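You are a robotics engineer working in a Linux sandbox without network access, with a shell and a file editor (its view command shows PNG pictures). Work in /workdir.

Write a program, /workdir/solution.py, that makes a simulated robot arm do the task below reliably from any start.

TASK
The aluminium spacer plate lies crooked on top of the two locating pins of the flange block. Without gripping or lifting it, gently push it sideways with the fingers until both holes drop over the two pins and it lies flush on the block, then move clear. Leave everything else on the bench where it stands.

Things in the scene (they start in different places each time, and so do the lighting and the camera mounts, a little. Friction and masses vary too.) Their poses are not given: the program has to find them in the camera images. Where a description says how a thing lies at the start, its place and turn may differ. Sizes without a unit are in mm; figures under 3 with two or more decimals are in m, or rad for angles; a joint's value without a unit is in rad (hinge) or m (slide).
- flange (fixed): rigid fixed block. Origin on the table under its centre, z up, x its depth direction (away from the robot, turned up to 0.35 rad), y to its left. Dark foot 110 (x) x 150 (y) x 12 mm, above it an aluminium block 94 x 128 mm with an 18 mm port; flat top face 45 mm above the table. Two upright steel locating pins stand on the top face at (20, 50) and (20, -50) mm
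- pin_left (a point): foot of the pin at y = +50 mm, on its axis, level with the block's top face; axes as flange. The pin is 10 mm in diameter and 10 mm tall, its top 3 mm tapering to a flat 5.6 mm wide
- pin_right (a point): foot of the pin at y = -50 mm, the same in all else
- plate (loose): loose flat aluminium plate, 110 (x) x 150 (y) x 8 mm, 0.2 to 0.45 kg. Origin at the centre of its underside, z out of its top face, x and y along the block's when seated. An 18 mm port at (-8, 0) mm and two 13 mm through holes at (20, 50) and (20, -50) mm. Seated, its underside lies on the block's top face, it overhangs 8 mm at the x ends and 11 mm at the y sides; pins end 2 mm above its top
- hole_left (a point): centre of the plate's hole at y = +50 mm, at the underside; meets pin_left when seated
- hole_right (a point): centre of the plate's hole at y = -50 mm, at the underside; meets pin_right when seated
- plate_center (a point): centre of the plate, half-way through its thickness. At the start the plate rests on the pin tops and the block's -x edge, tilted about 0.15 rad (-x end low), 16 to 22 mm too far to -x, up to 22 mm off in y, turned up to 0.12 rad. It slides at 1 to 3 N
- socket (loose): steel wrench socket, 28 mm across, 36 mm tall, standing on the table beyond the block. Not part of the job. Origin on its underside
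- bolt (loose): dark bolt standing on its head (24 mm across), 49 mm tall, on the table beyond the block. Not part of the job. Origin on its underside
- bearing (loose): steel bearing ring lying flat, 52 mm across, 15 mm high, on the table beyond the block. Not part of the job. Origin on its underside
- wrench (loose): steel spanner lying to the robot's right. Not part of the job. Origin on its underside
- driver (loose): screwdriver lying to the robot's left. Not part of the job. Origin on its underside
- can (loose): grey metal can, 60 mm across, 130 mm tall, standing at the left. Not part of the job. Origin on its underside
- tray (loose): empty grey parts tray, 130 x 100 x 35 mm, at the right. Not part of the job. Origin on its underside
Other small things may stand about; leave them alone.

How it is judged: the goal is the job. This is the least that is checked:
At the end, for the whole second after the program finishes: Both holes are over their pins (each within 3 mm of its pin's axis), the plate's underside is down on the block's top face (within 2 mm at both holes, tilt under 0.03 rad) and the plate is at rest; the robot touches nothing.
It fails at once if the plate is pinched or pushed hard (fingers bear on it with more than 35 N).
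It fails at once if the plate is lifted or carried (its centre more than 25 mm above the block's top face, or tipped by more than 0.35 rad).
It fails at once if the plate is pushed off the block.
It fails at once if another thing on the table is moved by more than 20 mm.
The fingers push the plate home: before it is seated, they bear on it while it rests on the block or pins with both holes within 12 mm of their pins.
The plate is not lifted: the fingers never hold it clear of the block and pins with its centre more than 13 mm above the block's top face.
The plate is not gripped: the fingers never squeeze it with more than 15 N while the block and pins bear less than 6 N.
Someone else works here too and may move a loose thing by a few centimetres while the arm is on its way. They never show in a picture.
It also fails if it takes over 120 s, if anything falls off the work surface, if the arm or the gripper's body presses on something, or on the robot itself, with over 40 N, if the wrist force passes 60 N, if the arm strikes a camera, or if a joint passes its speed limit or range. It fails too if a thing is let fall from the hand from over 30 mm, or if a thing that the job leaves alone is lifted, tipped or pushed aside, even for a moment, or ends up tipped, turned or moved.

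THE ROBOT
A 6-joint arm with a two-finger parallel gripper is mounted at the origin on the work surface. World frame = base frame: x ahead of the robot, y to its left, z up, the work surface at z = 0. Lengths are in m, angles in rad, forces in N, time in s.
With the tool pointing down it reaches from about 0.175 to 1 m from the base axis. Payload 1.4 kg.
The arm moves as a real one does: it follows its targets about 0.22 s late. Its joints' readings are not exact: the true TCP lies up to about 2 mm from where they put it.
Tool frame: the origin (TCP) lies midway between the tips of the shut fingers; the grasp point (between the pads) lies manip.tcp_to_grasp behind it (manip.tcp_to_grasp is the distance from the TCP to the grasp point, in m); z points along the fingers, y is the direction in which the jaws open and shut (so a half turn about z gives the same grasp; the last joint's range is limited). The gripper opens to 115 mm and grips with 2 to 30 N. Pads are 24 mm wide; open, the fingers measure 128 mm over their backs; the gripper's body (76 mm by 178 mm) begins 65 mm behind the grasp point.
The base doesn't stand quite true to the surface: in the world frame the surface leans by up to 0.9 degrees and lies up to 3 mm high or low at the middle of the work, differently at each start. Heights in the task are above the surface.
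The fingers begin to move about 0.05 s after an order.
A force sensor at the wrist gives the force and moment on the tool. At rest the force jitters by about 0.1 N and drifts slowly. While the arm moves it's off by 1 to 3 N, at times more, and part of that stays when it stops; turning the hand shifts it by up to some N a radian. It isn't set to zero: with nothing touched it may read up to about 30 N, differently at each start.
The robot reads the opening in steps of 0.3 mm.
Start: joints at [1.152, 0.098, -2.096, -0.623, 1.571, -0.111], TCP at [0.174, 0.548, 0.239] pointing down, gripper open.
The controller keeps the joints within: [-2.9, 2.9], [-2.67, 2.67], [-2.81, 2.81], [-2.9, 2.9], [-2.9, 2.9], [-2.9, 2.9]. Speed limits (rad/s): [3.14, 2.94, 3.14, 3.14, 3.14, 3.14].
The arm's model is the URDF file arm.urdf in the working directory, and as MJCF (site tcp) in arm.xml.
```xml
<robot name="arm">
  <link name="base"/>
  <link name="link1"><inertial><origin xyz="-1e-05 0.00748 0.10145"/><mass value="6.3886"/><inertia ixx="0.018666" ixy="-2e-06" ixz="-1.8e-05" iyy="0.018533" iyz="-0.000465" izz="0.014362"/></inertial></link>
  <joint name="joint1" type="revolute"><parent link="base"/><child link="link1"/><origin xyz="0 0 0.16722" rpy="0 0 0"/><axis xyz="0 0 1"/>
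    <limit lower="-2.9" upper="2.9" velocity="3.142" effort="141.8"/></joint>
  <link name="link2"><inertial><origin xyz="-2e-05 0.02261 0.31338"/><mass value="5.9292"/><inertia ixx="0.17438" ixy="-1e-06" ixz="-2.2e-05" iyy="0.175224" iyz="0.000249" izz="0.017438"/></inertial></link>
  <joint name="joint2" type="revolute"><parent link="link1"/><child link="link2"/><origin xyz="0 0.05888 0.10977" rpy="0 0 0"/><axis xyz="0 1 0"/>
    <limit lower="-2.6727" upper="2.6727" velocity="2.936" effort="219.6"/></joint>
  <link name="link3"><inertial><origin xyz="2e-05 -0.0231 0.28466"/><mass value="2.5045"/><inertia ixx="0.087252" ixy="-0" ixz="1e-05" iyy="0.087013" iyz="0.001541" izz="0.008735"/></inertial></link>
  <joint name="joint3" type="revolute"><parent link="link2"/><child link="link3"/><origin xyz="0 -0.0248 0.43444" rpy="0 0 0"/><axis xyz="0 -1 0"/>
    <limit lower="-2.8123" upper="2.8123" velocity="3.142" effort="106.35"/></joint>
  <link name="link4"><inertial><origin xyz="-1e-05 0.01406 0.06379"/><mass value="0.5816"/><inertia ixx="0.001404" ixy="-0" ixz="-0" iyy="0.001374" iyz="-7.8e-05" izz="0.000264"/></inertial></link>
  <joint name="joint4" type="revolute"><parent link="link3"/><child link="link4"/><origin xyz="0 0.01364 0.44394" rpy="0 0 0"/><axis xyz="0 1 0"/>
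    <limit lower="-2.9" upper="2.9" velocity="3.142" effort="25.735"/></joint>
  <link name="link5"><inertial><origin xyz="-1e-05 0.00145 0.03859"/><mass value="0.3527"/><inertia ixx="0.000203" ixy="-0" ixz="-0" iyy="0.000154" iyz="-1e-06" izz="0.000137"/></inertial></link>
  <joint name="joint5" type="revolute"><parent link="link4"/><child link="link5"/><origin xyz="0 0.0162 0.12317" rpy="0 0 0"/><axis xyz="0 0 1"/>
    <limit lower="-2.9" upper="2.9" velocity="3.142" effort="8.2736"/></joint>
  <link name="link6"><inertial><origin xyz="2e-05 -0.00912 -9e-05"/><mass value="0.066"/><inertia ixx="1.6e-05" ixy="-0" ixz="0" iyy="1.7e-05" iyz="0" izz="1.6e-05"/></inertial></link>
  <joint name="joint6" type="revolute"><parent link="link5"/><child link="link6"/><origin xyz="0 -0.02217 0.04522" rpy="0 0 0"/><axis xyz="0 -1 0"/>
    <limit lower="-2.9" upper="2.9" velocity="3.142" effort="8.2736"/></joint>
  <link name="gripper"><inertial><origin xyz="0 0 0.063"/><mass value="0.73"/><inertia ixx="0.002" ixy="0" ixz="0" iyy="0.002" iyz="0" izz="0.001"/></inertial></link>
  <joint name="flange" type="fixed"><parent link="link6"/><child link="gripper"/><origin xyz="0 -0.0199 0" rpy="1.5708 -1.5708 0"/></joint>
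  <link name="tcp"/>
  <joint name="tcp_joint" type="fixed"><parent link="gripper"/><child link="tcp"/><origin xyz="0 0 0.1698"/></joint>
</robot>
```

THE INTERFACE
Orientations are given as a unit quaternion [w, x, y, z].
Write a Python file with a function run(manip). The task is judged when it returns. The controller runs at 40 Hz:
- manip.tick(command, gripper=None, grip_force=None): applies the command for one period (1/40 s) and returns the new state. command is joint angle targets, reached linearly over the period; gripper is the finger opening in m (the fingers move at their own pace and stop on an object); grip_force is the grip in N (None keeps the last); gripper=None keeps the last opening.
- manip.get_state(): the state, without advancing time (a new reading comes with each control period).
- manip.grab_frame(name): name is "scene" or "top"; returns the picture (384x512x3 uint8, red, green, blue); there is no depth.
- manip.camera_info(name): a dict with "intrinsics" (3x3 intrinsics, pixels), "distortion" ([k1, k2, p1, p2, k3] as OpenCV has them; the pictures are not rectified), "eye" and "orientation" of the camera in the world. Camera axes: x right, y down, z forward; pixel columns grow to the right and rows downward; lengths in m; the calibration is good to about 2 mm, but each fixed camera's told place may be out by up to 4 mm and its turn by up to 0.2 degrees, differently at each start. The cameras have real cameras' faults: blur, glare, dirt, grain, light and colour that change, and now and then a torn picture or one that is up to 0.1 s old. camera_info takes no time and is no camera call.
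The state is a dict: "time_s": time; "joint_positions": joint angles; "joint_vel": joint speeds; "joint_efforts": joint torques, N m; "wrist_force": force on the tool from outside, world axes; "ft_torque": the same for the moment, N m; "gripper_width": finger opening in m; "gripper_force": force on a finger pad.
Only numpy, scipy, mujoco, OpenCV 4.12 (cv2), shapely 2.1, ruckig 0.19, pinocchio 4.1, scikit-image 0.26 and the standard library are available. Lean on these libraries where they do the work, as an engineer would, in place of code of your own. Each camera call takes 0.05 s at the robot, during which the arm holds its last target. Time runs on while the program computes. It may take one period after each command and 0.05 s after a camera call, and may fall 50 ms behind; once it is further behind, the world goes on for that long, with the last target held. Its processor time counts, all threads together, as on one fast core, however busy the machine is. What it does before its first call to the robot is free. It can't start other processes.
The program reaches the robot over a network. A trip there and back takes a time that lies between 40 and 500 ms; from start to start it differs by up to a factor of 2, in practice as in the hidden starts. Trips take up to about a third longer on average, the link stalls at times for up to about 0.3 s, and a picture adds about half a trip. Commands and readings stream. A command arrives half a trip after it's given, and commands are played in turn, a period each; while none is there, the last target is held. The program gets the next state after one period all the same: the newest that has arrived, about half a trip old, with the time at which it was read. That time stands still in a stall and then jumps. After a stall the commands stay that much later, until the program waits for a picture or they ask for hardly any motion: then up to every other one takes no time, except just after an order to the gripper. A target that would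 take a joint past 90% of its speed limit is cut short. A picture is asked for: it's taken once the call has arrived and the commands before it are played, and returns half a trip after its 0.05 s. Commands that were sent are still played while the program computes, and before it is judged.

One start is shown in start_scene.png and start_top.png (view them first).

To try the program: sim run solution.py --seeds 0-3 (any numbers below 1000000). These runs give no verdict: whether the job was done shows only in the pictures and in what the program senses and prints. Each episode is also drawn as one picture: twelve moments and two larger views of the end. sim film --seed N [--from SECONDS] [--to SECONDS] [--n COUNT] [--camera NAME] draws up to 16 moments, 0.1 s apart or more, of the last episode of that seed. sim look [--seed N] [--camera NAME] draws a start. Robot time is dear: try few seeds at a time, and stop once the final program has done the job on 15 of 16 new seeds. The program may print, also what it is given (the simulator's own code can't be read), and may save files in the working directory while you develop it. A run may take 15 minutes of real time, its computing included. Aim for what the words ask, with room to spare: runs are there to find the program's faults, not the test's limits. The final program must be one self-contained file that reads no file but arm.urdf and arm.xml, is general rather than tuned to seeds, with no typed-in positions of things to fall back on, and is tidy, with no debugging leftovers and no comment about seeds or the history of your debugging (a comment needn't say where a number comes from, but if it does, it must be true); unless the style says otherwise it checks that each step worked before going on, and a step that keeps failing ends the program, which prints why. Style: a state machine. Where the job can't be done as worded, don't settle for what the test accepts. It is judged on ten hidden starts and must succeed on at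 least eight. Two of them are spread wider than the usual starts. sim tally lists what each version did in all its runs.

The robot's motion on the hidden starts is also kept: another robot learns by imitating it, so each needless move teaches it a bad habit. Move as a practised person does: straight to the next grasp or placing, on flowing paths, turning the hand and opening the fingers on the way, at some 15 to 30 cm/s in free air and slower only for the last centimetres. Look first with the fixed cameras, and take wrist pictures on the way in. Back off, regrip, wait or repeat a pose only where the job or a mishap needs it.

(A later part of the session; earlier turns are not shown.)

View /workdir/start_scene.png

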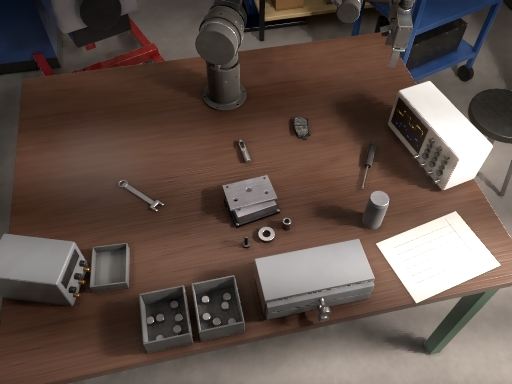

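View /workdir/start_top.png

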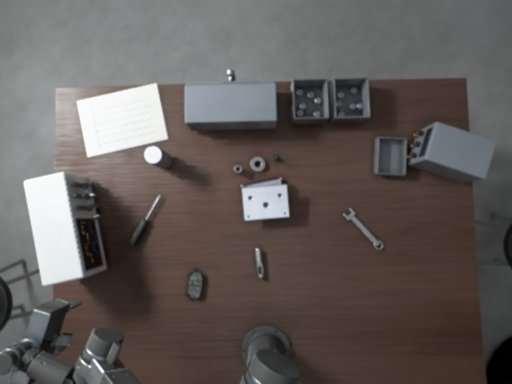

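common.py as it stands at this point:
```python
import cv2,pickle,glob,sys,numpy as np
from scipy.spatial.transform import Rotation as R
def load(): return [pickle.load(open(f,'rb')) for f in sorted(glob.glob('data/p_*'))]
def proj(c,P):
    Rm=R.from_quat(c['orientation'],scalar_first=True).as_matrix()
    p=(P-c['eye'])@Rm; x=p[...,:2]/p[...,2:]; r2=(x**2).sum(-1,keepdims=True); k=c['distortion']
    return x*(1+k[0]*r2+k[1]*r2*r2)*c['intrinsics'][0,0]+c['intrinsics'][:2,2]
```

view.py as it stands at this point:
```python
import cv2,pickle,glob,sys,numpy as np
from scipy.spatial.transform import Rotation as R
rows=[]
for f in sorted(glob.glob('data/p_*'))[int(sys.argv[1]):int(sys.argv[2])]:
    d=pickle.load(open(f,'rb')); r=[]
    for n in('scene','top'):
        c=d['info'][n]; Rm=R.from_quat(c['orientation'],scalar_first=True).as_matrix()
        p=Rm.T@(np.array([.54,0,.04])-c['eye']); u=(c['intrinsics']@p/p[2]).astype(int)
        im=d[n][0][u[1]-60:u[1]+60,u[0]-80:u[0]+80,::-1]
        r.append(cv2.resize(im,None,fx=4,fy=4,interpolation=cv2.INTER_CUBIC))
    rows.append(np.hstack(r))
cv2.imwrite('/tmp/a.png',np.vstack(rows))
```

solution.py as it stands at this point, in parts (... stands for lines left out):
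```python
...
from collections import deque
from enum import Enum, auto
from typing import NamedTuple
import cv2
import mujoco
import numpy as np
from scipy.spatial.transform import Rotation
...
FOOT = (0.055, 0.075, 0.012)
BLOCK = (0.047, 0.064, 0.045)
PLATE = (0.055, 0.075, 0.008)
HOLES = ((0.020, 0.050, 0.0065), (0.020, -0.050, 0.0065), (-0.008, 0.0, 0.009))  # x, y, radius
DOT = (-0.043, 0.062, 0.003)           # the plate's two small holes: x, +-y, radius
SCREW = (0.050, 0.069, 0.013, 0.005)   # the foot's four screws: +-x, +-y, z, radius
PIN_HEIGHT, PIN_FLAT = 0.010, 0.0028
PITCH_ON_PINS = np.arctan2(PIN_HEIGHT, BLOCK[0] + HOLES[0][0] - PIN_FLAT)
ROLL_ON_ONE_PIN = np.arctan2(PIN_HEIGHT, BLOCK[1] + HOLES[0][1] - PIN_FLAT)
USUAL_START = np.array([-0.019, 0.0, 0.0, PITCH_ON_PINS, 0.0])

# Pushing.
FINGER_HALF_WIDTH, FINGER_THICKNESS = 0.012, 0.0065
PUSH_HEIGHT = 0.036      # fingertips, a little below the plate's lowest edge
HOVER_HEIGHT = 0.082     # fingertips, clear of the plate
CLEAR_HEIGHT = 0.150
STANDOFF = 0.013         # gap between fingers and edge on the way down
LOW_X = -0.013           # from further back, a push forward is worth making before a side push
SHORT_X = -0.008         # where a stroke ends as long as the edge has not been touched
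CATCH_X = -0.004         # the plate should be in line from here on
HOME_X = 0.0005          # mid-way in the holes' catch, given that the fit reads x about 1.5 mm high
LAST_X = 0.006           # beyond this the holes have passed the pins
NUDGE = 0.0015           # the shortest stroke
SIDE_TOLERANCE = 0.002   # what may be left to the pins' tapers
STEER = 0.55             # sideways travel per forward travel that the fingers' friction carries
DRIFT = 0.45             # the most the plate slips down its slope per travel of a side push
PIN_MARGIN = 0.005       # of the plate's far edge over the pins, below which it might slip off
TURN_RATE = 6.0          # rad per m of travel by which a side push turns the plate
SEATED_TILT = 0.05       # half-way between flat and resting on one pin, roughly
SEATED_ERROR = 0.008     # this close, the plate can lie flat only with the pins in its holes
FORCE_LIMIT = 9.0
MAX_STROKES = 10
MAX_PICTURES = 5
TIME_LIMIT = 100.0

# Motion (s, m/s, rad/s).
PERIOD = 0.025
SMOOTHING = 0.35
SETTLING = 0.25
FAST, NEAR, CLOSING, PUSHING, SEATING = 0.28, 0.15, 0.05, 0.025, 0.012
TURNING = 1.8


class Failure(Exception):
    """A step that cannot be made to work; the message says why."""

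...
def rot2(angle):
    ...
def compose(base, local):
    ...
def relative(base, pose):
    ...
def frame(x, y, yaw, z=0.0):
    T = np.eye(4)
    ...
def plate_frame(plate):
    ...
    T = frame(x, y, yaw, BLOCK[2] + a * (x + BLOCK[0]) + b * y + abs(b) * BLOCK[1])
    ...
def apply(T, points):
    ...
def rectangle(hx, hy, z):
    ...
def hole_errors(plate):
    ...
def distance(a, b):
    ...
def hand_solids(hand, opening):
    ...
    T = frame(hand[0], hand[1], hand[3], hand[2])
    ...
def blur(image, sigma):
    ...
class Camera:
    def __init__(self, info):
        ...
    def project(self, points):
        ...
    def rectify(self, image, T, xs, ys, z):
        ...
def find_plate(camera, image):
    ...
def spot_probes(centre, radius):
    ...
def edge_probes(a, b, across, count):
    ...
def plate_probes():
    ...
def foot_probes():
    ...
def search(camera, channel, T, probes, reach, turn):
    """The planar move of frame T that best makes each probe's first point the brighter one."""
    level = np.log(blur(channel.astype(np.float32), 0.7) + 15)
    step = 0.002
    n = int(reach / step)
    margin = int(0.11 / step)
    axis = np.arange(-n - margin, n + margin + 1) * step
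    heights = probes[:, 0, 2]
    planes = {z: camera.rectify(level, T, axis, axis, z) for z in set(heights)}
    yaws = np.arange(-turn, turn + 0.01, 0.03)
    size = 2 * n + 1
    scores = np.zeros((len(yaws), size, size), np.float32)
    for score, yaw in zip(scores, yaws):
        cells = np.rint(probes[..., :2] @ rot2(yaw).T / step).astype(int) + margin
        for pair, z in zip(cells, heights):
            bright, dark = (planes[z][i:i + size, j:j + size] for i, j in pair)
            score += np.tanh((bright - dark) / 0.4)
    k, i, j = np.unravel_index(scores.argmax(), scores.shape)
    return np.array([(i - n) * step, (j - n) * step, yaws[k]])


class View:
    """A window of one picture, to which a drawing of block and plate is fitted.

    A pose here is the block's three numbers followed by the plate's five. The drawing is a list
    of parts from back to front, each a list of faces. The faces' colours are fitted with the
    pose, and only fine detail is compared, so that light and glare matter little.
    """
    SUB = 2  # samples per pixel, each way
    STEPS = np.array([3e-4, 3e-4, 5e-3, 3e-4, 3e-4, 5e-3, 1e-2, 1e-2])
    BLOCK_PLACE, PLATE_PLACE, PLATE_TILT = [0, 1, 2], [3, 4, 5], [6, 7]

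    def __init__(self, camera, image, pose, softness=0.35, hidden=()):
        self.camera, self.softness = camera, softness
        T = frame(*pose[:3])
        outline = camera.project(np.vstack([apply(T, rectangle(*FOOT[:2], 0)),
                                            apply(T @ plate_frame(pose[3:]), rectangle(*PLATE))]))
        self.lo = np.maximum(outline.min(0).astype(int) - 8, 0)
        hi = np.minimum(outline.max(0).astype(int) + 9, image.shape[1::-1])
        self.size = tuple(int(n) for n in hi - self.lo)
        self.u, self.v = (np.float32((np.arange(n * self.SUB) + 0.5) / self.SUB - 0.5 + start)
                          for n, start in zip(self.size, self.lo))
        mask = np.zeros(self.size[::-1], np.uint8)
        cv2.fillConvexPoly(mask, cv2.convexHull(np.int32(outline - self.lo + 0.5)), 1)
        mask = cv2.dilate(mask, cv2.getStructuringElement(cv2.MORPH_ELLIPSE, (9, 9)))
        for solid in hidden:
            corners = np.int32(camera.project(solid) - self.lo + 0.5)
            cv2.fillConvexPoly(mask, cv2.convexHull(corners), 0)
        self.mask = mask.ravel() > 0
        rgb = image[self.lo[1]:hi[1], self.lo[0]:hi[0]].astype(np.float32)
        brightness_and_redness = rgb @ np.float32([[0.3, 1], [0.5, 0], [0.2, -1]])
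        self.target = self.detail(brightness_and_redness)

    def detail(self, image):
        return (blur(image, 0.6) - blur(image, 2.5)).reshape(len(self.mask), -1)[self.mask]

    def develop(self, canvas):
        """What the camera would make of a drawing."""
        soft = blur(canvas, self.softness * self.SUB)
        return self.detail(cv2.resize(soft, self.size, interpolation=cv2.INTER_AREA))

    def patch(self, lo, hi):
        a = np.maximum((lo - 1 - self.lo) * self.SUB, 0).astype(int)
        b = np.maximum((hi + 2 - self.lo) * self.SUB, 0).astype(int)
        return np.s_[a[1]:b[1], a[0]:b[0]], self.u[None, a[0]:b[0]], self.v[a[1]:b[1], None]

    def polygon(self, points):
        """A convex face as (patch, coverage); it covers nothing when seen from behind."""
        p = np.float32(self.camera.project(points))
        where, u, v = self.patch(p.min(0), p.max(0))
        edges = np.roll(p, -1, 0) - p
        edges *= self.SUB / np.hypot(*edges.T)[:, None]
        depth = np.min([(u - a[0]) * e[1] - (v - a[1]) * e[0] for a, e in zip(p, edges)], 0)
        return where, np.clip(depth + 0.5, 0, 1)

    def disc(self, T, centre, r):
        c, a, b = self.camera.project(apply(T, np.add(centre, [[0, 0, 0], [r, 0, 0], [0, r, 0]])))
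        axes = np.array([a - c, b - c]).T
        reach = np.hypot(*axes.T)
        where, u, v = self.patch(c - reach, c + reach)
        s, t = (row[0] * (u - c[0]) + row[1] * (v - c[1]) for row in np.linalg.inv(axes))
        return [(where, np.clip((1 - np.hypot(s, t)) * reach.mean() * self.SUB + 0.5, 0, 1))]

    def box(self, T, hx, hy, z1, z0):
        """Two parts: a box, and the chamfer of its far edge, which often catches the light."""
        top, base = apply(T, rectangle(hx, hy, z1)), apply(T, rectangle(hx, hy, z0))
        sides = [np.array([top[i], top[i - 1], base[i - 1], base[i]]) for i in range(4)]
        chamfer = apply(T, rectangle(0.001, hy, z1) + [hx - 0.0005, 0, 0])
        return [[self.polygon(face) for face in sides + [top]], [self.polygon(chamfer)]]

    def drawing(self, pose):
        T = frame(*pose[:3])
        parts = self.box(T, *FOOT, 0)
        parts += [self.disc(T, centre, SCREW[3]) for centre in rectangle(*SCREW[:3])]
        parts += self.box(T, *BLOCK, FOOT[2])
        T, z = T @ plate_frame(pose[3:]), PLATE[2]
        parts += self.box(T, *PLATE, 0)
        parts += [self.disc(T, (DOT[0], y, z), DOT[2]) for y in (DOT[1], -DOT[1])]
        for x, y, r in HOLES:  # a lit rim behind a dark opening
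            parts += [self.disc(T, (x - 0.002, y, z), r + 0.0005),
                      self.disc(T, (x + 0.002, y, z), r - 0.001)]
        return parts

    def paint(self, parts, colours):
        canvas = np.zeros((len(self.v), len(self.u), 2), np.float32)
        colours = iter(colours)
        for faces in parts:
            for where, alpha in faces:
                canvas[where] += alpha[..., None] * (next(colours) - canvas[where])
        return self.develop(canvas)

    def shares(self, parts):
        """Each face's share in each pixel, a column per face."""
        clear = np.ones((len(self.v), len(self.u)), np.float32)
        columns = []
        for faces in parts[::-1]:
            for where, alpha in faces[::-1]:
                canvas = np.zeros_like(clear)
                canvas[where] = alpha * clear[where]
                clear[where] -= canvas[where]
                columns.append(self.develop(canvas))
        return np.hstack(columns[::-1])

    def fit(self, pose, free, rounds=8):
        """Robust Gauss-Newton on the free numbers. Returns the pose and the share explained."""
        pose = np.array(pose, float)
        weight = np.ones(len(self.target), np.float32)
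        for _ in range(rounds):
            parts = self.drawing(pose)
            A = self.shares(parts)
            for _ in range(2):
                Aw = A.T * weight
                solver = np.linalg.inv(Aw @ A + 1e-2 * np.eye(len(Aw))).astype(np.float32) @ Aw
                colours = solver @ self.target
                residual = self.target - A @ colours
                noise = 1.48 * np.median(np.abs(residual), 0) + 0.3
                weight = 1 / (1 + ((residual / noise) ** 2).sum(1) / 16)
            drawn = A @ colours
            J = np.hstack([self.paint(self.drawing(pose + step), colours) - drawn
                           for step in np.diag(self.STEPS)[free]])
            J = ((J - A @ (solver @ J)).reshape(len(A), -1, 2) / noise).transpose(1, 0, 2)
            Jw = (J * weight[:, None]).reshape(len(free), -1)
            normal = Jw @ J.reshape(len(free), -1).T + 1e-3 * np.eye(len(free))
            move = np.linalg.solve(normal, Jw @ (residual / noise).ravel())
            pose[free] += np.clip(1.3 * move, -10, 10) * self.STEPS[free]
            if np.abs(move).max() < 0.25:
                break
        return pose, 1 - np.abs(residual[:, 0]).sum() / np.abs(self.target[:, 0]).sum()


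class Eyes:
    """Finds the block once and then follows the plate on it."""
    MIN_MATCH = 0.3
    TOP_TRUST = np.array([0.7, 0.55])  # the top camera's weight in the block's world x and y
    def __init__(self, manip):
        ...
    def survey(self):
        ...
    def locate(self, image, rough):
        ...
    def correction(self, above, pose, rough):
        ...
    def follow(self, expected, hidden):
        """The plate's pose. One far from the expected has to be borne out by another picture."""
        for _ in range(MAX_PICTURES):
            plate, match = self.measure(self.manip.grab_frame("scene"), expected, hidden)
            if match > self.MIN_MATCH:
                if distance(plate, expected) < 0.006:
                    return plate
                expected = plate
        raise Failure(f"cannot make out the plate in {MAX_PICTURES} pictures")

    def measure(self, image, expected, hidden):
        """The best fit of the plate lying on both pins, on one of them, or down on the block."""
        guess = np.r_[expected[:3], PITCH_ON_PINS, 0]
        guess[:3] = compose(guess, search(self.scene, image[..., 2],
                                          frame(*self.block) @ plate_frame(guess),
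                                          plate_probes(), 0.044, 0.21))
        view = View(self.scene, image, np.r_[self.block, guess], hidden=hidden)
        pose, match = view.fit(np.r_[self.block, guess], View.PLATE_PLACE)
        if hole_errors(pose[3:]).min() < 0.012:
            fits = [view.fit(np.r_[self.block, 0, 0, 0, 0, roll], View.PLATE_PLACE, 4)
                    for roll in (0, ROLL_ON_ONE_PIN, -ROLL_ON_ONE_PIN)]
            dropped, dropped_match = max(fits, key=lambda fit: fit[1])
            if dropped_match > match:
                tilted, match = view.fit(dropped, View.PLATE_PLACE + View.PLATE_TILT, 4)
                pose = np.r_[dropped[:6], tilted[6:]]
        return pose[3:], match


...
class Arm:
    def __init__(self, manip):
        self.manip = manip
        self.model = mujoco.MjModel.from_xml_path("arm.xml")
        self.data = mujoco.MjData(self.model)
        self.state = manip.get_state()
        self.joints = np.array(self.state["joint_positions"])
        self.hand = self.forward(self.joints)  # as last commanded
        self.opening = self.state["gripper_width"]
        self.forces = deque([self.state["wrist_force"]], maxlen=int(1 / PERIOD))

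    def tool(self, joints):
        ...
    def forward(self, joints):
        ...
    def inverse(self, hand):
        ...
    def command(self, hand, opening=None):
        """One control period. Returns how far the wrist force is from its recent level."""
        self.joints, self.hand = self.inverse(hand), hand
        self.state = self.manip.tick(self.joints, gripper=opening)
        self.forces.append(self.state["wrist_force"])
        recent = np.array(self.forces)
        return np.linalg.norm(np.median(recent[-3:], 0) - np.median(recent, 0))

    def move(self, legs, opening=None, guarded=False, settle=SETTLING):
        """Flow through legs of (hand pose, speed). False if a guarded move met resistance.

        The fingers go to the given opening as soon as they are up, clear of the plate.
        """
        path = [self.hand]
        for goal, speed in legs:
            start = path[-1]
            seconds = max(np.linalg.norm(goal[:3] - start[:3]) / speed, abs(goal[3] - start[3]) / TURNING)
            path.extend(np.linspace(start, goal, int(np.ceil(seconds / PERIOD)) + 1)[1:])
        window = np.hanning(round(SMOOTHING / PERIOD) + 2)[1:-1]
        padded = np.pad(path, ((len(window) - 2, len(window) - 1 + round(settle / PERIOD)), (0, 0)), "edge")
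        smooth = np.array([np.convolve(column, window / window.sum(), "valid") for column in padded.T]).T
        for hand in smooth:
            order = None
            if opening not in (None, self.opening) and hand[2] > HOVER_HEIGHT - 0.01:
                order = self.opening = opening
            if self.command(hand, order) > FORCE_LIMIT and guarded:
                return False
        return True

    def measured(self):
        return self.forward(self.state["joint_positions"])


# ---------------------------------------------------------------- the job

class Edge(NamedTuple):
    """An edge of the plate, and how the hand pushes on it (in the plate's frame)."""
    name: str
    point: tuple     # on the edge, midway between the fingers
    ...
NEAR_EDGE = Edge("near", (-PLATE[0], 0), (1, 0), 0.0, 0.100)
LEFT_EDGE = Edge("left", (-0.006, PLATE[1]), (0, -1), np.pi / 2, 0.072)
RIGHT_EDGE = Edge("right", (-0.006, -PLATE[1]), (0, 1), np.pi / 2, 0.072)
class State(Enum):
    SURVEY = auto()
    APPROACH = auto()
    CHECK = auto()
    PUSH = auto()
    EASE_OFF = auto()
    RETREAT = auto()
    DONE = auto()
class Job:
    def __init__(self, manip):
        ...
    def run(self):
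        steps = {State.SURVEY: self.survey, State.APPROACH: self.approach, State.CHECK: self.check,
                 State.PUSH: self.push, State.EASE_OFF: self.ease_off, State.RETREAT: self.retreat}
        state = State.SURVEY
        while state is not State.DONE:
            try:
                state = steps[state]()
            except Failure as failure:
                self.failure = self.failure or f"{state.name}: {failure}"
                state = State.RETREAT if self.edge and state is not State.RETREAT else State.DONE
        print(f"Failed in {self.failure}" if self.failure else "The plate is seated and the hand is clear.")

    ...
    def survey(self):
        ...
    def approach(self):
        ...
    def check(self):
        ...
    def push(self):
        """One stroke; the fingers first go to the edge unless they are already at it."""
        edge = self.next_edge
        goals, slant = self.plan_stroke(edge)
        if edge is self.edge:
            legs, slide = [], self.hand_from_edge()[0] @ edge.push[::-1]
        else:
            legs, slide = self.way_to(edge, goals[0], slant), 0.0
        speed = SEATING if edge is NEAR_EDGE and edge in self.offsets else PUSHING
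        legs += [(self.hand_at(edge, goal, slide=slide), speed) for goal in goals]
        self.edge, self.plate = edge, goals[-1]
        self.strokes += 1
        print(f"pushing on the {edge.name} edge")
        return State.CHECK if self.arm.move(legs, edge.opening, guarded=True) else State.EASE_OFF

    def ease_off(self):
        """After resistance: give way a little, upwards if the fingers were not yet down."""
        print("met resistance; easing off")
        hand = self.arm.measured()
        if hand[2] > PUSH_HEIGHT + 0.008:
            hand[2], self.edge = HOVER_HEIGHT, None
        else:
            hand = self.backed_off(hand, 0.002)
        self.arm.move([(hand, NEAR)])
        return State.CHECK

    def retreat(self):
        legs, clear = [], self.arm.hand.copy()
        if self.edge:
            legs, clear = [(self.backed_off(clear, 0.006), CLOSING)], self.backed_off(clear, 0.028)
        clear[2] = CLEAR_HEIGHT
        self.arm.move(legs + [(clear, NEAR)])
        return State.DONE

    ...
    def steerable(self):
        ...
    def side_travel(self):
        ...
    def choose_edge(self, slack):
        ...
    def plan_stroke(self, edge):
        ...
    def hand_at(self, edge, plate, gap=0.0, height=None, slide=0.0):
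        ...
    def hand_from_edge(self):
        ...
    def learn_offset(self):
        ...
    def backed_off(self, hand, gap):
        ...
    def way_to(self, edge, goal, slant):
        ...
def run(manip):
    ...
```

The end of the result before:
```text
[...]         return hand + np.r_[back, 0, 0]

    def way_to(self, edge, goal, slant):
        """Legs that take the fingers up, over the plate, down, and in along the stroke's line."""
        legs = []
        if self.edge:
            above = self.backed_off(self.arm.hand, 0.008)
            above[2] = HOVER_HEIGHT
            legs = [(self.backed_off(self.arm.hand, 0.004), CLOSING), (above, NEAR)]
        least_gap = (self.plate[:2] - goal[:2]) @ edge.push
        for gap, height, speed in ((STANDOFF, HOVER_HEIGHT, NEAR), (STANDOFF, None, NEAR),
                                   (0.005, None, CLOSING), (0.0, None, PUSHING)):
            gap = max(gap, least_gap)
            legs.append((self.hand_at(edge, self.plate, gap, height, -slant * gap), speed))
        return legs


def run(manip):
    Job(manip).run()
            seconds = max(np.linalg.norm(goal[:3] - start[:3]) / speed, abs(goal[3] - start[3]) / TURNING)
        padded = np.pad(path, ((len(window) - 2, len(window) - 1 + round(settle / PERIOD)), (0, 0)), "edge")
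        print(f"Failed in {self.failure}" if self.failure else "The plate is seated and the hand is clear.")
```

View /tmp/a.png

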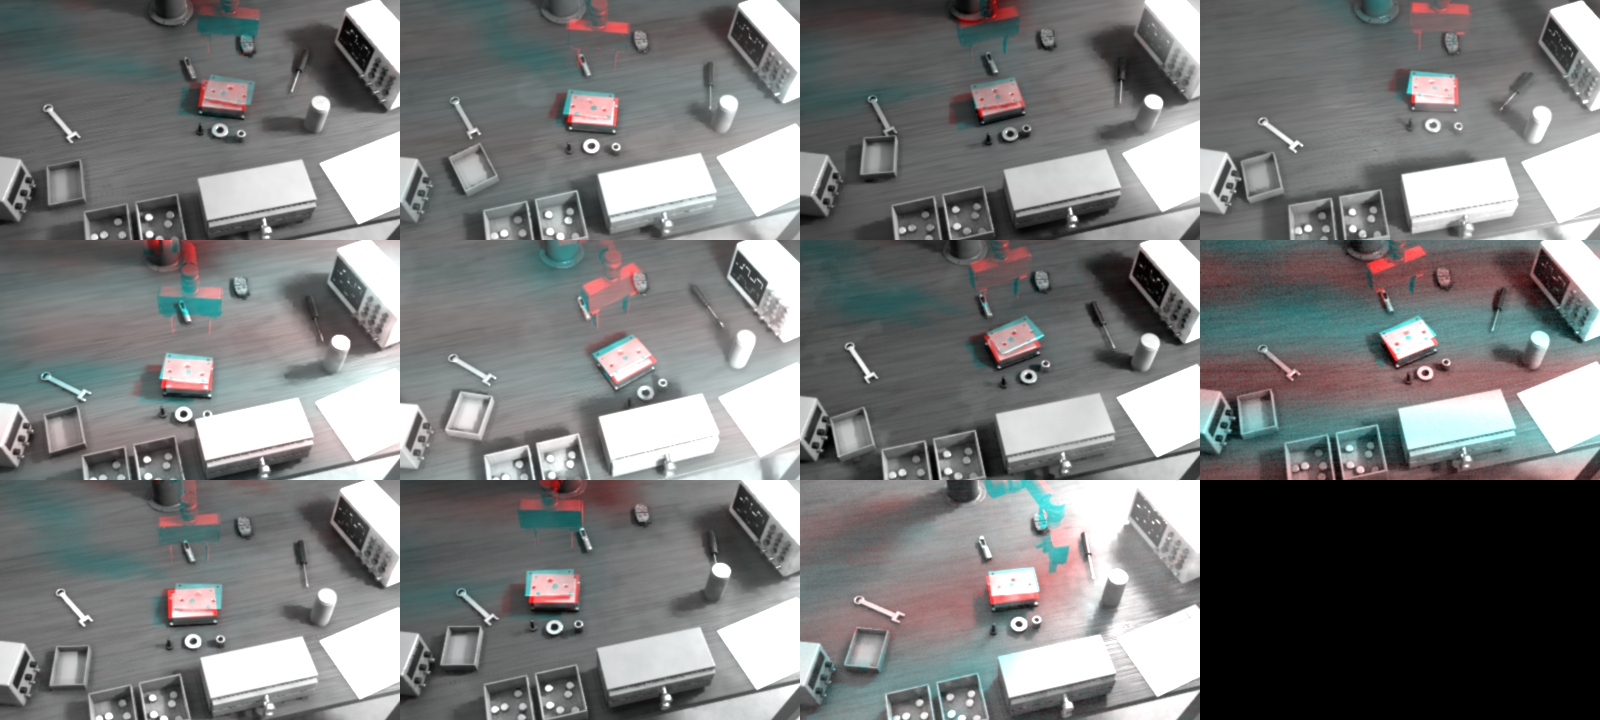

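```bash
cd /workdir; python - <<'E'
s=open('solution.py').read()
def rep(a,b):
    global s
    assert s.count(a)==1,a
    s=s.replace(a,b)
rep('''        self.forces = deque([self.state["wrist_force"]], maxlen=int(1 / PERIOD))
''','''        self.force = deque([self.state["wrist_force"]], maxlen=3)
        self.force_level = deque(self.force, maxlen=round(1 / PERIOD))
        self.touching = False  # while true, the level does not follow the sensor
''')
rep('''        self.forces.append(self.state["wrist_force"])
        recent = np.array(self.forces)
        return np.linalg.norm(np.median(recent[-3:], 0) - np.median(recent, 0))
''','''        self.force.append(self.state["wrist_force"])
        if not self.touching:
            self.force_level.append(self.state["wrist_force"])
        return np.linalg.norm(np.median(self.force, 0) - np.median(self.force_level, 0))
''')
rep('''            seconds = max(np.linalg.norm(goal[:3] - start[:3]) / speed, abs(goal[3] - start[3]) / TURNING)
''','''            change = goal - start
            seconds = max(np.linalg.norm(change[:3]) / speed, abs(change[3]) / TURNING)
''')
rep('''        padded = np.pad(path, ((len(window) - 2, len(window) - 1 + round(settle / PERIOD)), (0, 0)), "edge")
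        smooth = np.array([np.convolve(column, window / window.sum(), "valid") for column in padded.T]).T
''','''        window /= window.sum()
        ends = len(window) - 2, len(window) - 1 + round(settle / PERIOD)
        smooth = np.array([np.convolve(np.pad(column, ends, "edge"), window, "valid")
                           for column in np.transpose(path)]).T
''')
rep('''        return self.forward(self.state["joint_positions"])
''','''        return self.forward(self.state["joint_positions"])

    def confirm_arrival(self):
        for _ in range(round(2 / PERIOD)):
            if np.linalg.norm(self.measured()[:3] - self.hand[:3]) < 0.02:
                return
            self.command(self.hand)
        raise Failure("the hand does not follow its commands")
''')
rep('''        self.arm.move(legs + [(clear, NEAR)])
''','''        self.arm.move(legs + [(clear, NEAR)], settle=0)
        self.arm.confirm_arrival()
''')
rep('''        print(f"Failed in {self.failure}" if self.failure else "The plate is seated and the hand is clear.")''','''        print(self.failure or "The plate is seated and the hand is clear.")''')
rep('f"{state.name}: {failure}"','f"Failed in {state.name}: {failure}"')
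rep('''        if edge is self.edge:
            legs, slide''','''        self.arm.touching = edge is self.edge
        if self.arm.touching:
            legs, slide''')
rep('''upwards if the fingers were not yet down."""''','''upwards unless the fingers are at the edge."""''')
rep('''        if hand[2] > PUSH_HEIGHT + 0.008:
''','''        to_go = hand - self.hand_at(self.edge, self.plate)
        if to_go[2] > 0.008 or np.hypot(*to_go[:2]) > 0.06:
''')
rep("PITCH_ON_PINS, 0.0])\n","PITCH_ON_PINS, 0.0])  # on the block; centre of the searches\n")
rep("# the most the plate slips down its slope per travel of a side push","# allowance for slipping down the slope, per travel of a side push")
rep("# half-way between flat and resting on one pin, roughly","# roughly half-way between flat and resting on one pin")
rep("SMOOTHING = 0.35\nSETTLING = 0.25\n","SMOOTHING = 0.35         # over which the corners of a path are rounded\nSETTLING = 0.25          # for the arm to catch up before a picture\n")
rep("FAST, NEAR, CLOSING","FAST, BRISK, CLOSING")
import re
s=re.sub(r'\bNEAR\b','BRISK',s)
open('solution.py','w').write(s)
E
sim run solution.py --seeds 100-107 | tee log1.txt
```

```text
seed 100: ran (11.59 s, 0.81 s of it while the program computed)
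  peaks (forces smoothed over 0.04 s; joint_speed as a share of its limit): {'wrist_N': 1.38, 'joint_speed': 0.21}
  printed:
      3.8 s: plate at -14.3, 3.4 mm, yaw 0.102, pitch 0.155, roll 0.000
    pushing on the near edge
      6.0 s: plate at -7.8, 1.6 mm, yaw 0.021, pitch 0.155, roll 0.000
    pushing on the near edge
      8.0 s: plate at 1.7, -1.1 mm, yaw -0.000, pitch 0.013, roll -0.007
    The plate is seated and the hand is clear.
seed 101: ran (15.69 s, 0.82 s of it while the program computed)
  peaks (forces smoothed over 0.04 s; joint_speed as a share of its limit): {'wrist_N': 2.98, 'joint_speed': 0.49}
  printed:
      4.5 s: plate at -17.7, 18.5 mm, yaw -0.030, pitch 0.155, roll 0.000
    pushing on the left edge
      6.9 s: plate at -19.1, 2.3 mm, yaw 0.005, pitch 0.155, roll 0.000
    pushing on the near edge
     10.3 s: plate at -7.7, 1.6 mm, yaw 0.004, pitch 0.155, roll 0.000
    pushing on the near edge
     12.2 s: plate at 2.9, -0.1 mm, yaw -0.003, pitch 0.007, roll 0.008
    The plate is seated and the hand is clear.
seed 102: ran (12.41 s, 0.42 s of it while the program computed)
  peaks (forces smoothed over 0.04 s; joint_speed as a share of its limit): {'wrist_N': 2.23, 'joint_speed': 0.19}
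  printed:
      4.1 s: plate at -16.3, -2.2 mm, yaw 0.011, pitch 0.155, roll 0.000
    pushing on the near edge
      6.4 s: plate at -6.6, 0.1 mm, yaw 0.016, pitch 0.155, roll 0.000
    pushing on the near edge
      8.4 s: plate at 14.9, -2.0 mm, yaw -0.006, pitch 0.155, roll 0.000
    Failed in CHECK: the plate lies beyond the pins
seed 103: ran (15.5 s, 0.88 s of it while the program computed)
  peaks (forces smoothed over 0.04 s; joint_speed as a share of its limit): {'wrist_N': 1.48, 'joint_speed': 0.59}
  printed:
      4.5 s: plate at -15.1, -18.6 mm, yaw 0.029, pitch 0.155, roll 0.000
    pushing on the right edge
      6.9 s: plate at -17.6, -3.0 mm, yaw 0.015, pitch 0.155, roll 0.000
    pushing on the near edge
     10.2 s: plate at -6.5, 0.7 mm, yaw 0.009, pitch 0.155, roll 0.000
    pushing on the near edge
     12.0 s: plate at 2.4, -1.3 mm, yaw -0.002, pitch 0.033, roll 0.004
    The plate is seated and the hand is clear.
seed 104: ran (15.54 s, 0.71 s of it while the program computed)
  peaks (forces smoothed over 0.04 s; joint_speed as a share of its limit): {'wrist_N': 1.53, 'joint_speed': 0.51}
  printed:
      4.1 s: plate at -18.2, 11.6 mm, yaw -0.023, pitch 0.155, roll 0.000
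    pushing on the left edge
      6.2 s: plate at -20.5, 2.3 mm, yaw 0.013, pitch 0.155, roll 0.000
    pushing on the near edge
      9.8 s: plate at -8.6, 0.8 mm, yaw 0.009, pitch 0.155, roll 0.000
    pushing on the near edge
     11.9 s: plate at 2.0, 0.0 mm, yaw -0.022, pitch 0.020, roll 0.013
    The plate is seated and the hand is clear.
seed 105: ran (15.3 s, 0.93 s of it while the program computed)
  peaks (forces smoothed over 0.04 s; joint_speed as a share of its limit): {'wrist_N': 1.97, 'joint_speed': 0.64}
  printed:
      4.2 s: plate at -17.8, -13.2 mm, yaw 0.020, pitch 0.155, roll 0.000
    pushing on the right edge
      6.3 s: plate at -21.6, -0.2 mm, yaw 0.024, pitch 0.155, roll 0.000
    pushing on the near edge
      9.9 s: plate at -6.1, 0.8 mm, yaw 0.012, pitch 0.155, roll 0.000
    pushing on the near edge
     11.7 s: plate at 1.7, -0.4 mm, yaw -0.002, pitch 0.014, roll 0.025
    The plate is seated and the hand is clear.
seed 106: ran (16.25 s, 0.67 s of it while the program computed)
  peaks (forces smoothed over 0.04 s; joint_speed as a share of its limit): {'wrist_N': 1.32, 'joint_speed': 0.63}
  printed:
      4.7 s: plate at -15.3, -10.7 mm, yaw 0.038, pitch 0.155, roll 0.000
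    pushing on the right edge
      7.0 s: plate at -16.8, -5.6 mm, yaw 0.014, pitch 0.155, roll 0.000
    pushing on the near edge
     10.5 s: plate at -8.8, -1.8 mm, yaw 0.012, pitch 0.155, roll 0.000
    pushing on the near edge
     12.6 s: plate at 2.8, -0.6 mm, yaw -0.002, pitch 0.014, roll 0.012
    The plate is seated and the hand is clear.
seed 107: ran (17.26 s, 0.92 s of it while the program computed)
  peaks (forces smoothed over 0.04 s; joint_speed as a share of its limit): {'wrist_N': 1.1, 'joint_speed': 0.58}
  printed:
      5.1 s: plate at -17.6, -19.5 mm, yaw 0.118, pitch 0.155, roll 0.000
    pushing on the right edge
      7.6 s: plate at -25.2, -7.6 mm, yaw 0.033, pitch 0.155, roll 0.000
    pushing on the near edge
     11.8 s: plate at -6.2, -0.4 mm, yaw 0.008, pitch 0.155, roll 0.000
    pushing on the near edge
     13.6 s: plate at 2.6, -1.4 mm, yaw -0.004, pitch 0.019, roll 0.010
    The plate is seated and the hand is clear.
seed 100 drawn, picture: /workdir/pics/film_49_100.png
seed 101 drawn, picture: /workdir/pics/film_49_101.png
seed 102 drawn, picture: /workdir/pics/film_49_102.png
seed 103 drawn, picture: /workdir/pics/film_49_103.png
seed 104 drawn, picture: /workdir/pics/film_49_104.png
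seed 105 drawn, picture: /workdir/pics/film_49_105.png
seed 106 drawn, picture: /workdir/pics/film_49_106.png
seed 107 drawn, picture: /workdir/pics/film_49_107.png
8 run
```

```bash
cd /workdir; cat > ends.py <<'E'
import cv2,sys,numpy as np
r=[]
for f in sys.argv[1:]:
    im=cv2.imread(f)[675:]
    a=np.hstack([im[90:270,170:400],im[150:330,790:1020]]); a=cv2.resize(a,None,fx=2,fy=2,interpolation=cv2.INTER_CUBIC)
    cv2.putText(a,f.split('_')[-1][:-4],(5,25),0,.8,(0,255,255),2); r.append(a)
r+=[0*r[0]]*(len(r)%2)
cv2.imwrite('/tmp/a.png',np.vstack([np.hstack(r[i:i+2]) for i in range(0,len(r),2)]))
E
python ends.py pics/film_49_10*.png
cat > t8.py <<'E'
from common import *
from solution import *
np.set_printoptions(precision=1,suppress=True,linewidth=190)
for f in sorted(glob.glob('data/r_*')):
    L=pickle.load(open(f,'rb'));B=L['sblock'];cam=Camera(L['info']['scene'])
    for k,ex,h,p,t in L['looks']:
        if p[0]<-.012: continue
        im=L['frames'][k][1];g=np.r_[ex[:3],PITCH_ON_PINS,0]
        g[:3]=compose(g,search(cam,im[...,2],frame(*B)@plate_frame(g),plate_probes(),.044,.21))
        v=View(cam,im,np.r_[B,g],hidden=h);a,m=v.fit(np.r_[B,g],[3,4,5])
        fs=[v.fit(np.r_[B,0,0,0,0,r],[3,4,5],4) for r in(0,ROLL_ON_ONE_PIN,-ROLL_ON_ONE_PIN)]
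        print('flat' if p[3]<.1 else 'pins',a[3:6]*1e3,'%.2f |'%m,*['%.2f (%.0f)'%(m,q[3]*1e3) for q,m in fs])
E
OPENBLAS_NUM_THREADS=1 python t8.py | sort
```

View /tmp/a.png

```text
flat [  1.1  -3.3 -29.9] 0.51 | 0.72 (1) 0.64 (5) 0.61 (4)
flat [  4.9  -3.3 -33.5] 0.48 | 0.63 (1) 0.60 (5) 0.56 (6)
flat [  5.7  -4.2 -44.6] 0.63 | 0.74 (2) 0.65 (5) 0.68 (5)
flat [  6.8  -4.2 -45.2] 0.56 | 0.75 (2) 0.64 (5) 0.65 (5)
flat [  7.   -2.7 -23.8] 0.59 | 0.66 (3) 0.59 (7) 0.59 (6)
flat [ 3.5 -0.3  0.1] 0.60 | 0.74 (2) 0.66 (6) 0.63 (6)
flat [ 4.8 -0.4 11.4] 0.59 | 0.73 (3) 0.61 (7) 0.62 (7)
flat [ 6.2 -0.8  6.4] 0.42 | 0.47 (1) 0.41 (4) 0.43 (4)
flat [ 6.2 -0.8  6.8] 0.43 | 0.48 (1) 0.41 (4) 0.43 (4)
flat [ 6.9 -0.4 -6.6] 0.61 | 0.75 (3) 0.67 (6) 0.64 (6)
flat [ 7.2 -0.5 21. ] 0.45 | 0.52 (2) 0.47 (6) 0.45 (5)
flat [4.2 0.4 2.3] 0.48 | 0.60 (2) 0.52 (6) 0.54 (6)
pins [ 1.1  7.7 21.4] 0.47 | 0.30 (-2) 0.32 (1) 0.32 (-1)
pins [-10.   -1.6   2.9] 0.43 | 0.26 (-8) 0.30 (-5) 0.26 (-4)
pins [-10.9  -2.6   5.1] 0.36 | 0.18 (-8) 0.18 (-5) 0.19 (-6)
pins [-4.1  0.7 94.6] 0.60 | 0.30 (-3) 0.27 (0) 0.32 (0)
pins [-4.6 -0.7 -2.7] 0.63 | 0.51 (-3) 0.46 (0) 0.49 (1)
pins [-4.8  0.4  7.1] 0.63 | 0.45 (-6) 0.42 (-3) 0.47 (-3)
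pins [-6.9 -0.3  3.3] 0.65 | 0.47 (-6) 0.42 (-2) 0.44 (-2)
pins [-7.1  1.4 -2.3] 0.45 | 0.26 (-6) 0.24 (-2) 0.26 (-4)
pins [-7.1 -0.   8.6] 0.56 | 0.38 (-6) 0.36 (-2) 0.38 (-2)
pins [-8.4  0.3  8.3] 0.63 | 0.47 (-6) 0.47 (-3) 0.44 (-2)
pins [-8.4 -0.8  7.6] 0.65 | 0.42 (-6) 0.41 (-5) 0.48 (-4)
pins [-9.1  6.5 10.7] 0.46 | 0.23 (-8) 0.28 (-4) 0.23 (-4)
pins [-9.6  1.3 95.4] 0.62 | 0.32 (-5) 0.32 (-5) 0.35 (-2)
pins [-9.8 13.9 15.6] 0.52 | 0.21 (-7) 0.20 (-3) 0.20 (-4)
```

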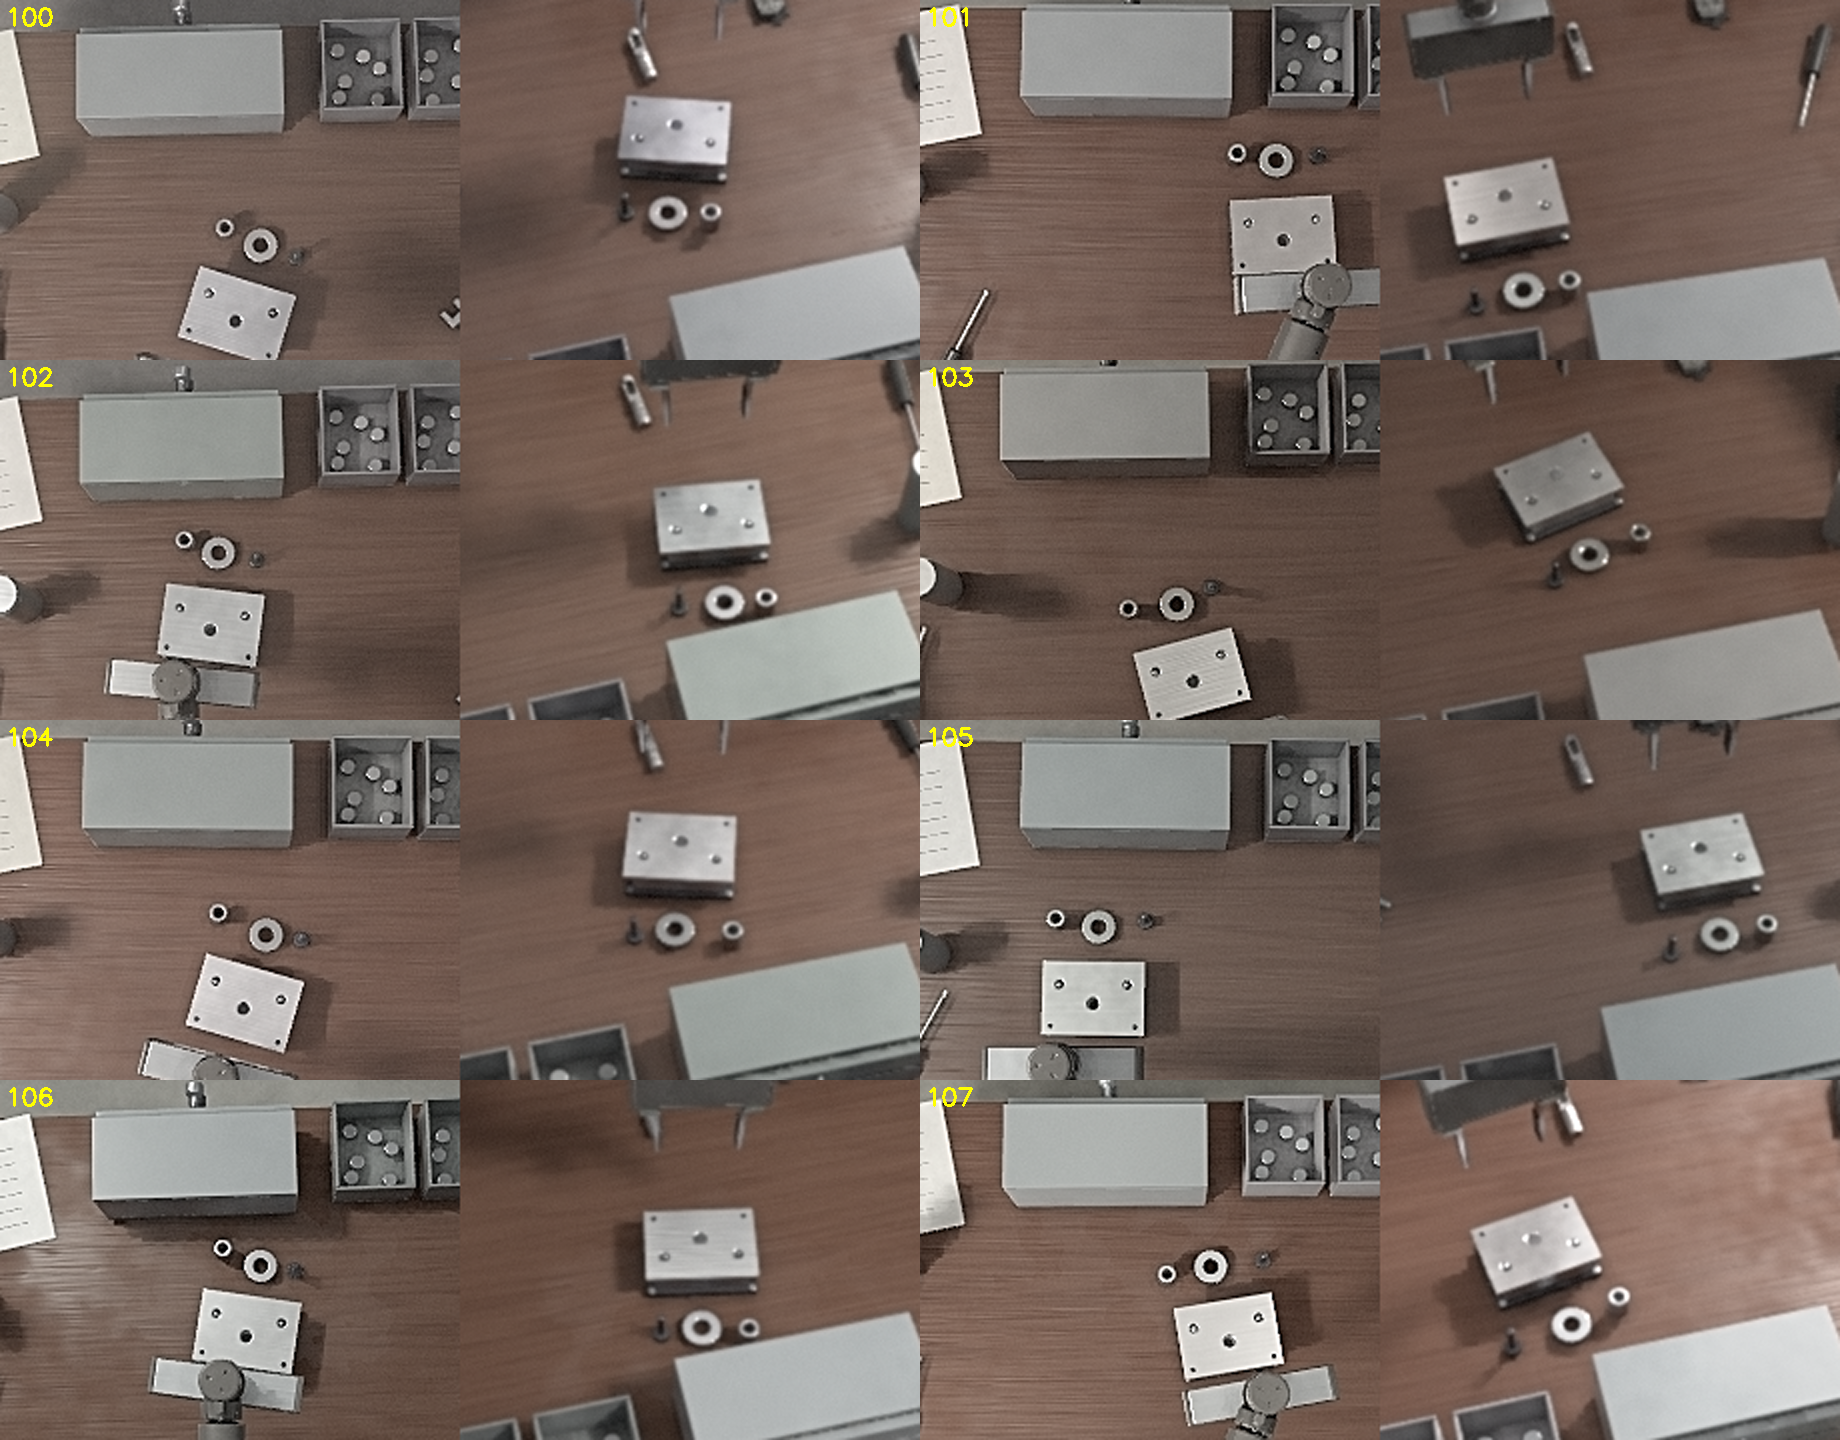

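```bash
cd /workdir; python - <<'E'
s=open('solution.py').read()
def rep(a,b):
    global s
    assert s.count(a)==1,a
    s=s.replace(a,b)
def cut(a,b,new):
    global s
    i=s.index(a); j=s.index(b,i); s=s[:i]+new+s[j:]
rep('''        if hole_errors(pose[3:]).min() < 0.012:
''','''        # A plate that has dropped looks like one still on the pins but well further on.
        if min(hole_errors(expected).min(), hole_errors(pose[3:]).min()) < 0.012 or pose[3] > 0:
''')
rep("            if dropped_match > match:\n","            if dropped_match > match and hole_errors(dropped[3:]).min() < SEATED_ERROR:\n")
rep("    MIN_MATCH = 0.3\n","    MIN_MATCH, MIN_MATCH_UNDER_HAND = 0.28, 0.2  # the hand's shadow takes away contrast\n")
rep("            if match > self.MIN_MATCH:\n                if distance","            if match > self.MIN_MATCH_UNDER_HAND:\n                if distance")
open('solution.py','w').write(s)
E
cat > t9.py <<'E'
from common import *
from solution import *
from multiprocessing import Pool
np.set_printoptions(precision=1,suppress=True,linewidth=190)
class M:
    def __init__(s,i): s.i=i
    def camera_info(s,n): return s.i[n]
def one(f):
    L=pickle.load(open(f,'rb'));e=Eyes(M(L['info']));e.block=L['sblock'];rng=np.random.default_rng(0);c=e.scene.project(np.r_[e.block[:2],.04]);out=[]
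    def noise(im): return np.clip(im*.7+rng.normal(0,9,im.shape),0,255).astype('u1')
    def soft(im): return cv2.GaussianBlur(im,(0,0),1.1)
    def glare(im):
        Y,X=np.mgrid[:384,:512];g=.7*np.exp(-((X-c[0]-15)**2+(Y-c[1]-10)**2)/800)[...,None]
        return np.clip(im*(1-g)+g*230+rng.normal(0,3,im.shape),0,255).astype('u1')
    for k,ex,h,p,t in L['looks']:
        r=[]
        for g in(lambda x:x,noise,soft,glare):
            q,m=e.measure(g(L['frames'][k][1]),ex,h); r.append(np.r_[(q-p)[:3]*1e3,m*100,np.hypot(*q[3:])*1e3*(p[3]<.1),(q[3]<.1)!=(p[3]<.1)])
        out.append(r)
    return out
with Pool(4) as p: r=np.array(sum(p.map(one,sorted(glob.glob('data/r_*'))),[]))
print(len(r));print('max abs',np.abs(r).max(0));print('rms',np.sqrt((r**2).mean(0)));print('min match',r[...,3].min(0))
# height of the small things behind the block, from the two views
hs=[]
for d in load():
    class N(M):
        def grab_frame(s,n): return d[n][0]
    e=Eyes(N(d['info']));b,_=e.survey();off=(b-e.block)[:2]/e.TOP_TRUST;row=[]
    for cx,cy in((.315,.015),(.23,.235)):
        xs,ys=np.arange(cx-.07,cx+.07,.001),np.arange(cy-.04,cy+.04,.001);sc=[]
        for z in np.arange(0,.05,.002):
            f=lambda cam,n,o:cam.rectify(np.float32(d[n][0][...,2])-np.float32(d[n][0][...,0])*.6,frame(*o,0),xs,ys,z)
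            sc.append(cv2.matchTemplate(f(e.top,'top',off),f(e.scene,'scene',(0,0)),cv2.TM_CCOEFF_NORMED)[0,0])
        row.append(np.argmax(sc)*2)
    hs.append(row)
print(np.array(hs).T)
E
OPENBLAS_NUM_THREADS=1 python t9.py
```

```text
45
max abs [[ 0.   0.   0.  76.  34.2  0. ]
 [ 2.9  0.8  6.6 71.4 44.6  0. ]
 [ 1.8  0.7 16.9 67.1 44.5  0. ]
 [ 1.   0.6  7.1 65.1 50.3  0. ]]
rms [[ 0.   0.   0.  60.  10.7  0. ]
 [ 0.5  0.2  1.9 51.1 11.9  0. ]
 [ 0.7  0.3  5.2 50.  15.3  0. ]
 [ 0.3  0.2  3.  50.4 14.   0. ]]
min match [35.7 30.3 29.1 30.9]
[[14 18 16 14 14 20 14 18 18 20 14 16 18  0 16 16]
 [16 22 22 14 18 22 22 22 20 16 22 14 18 12 10 16]]
```

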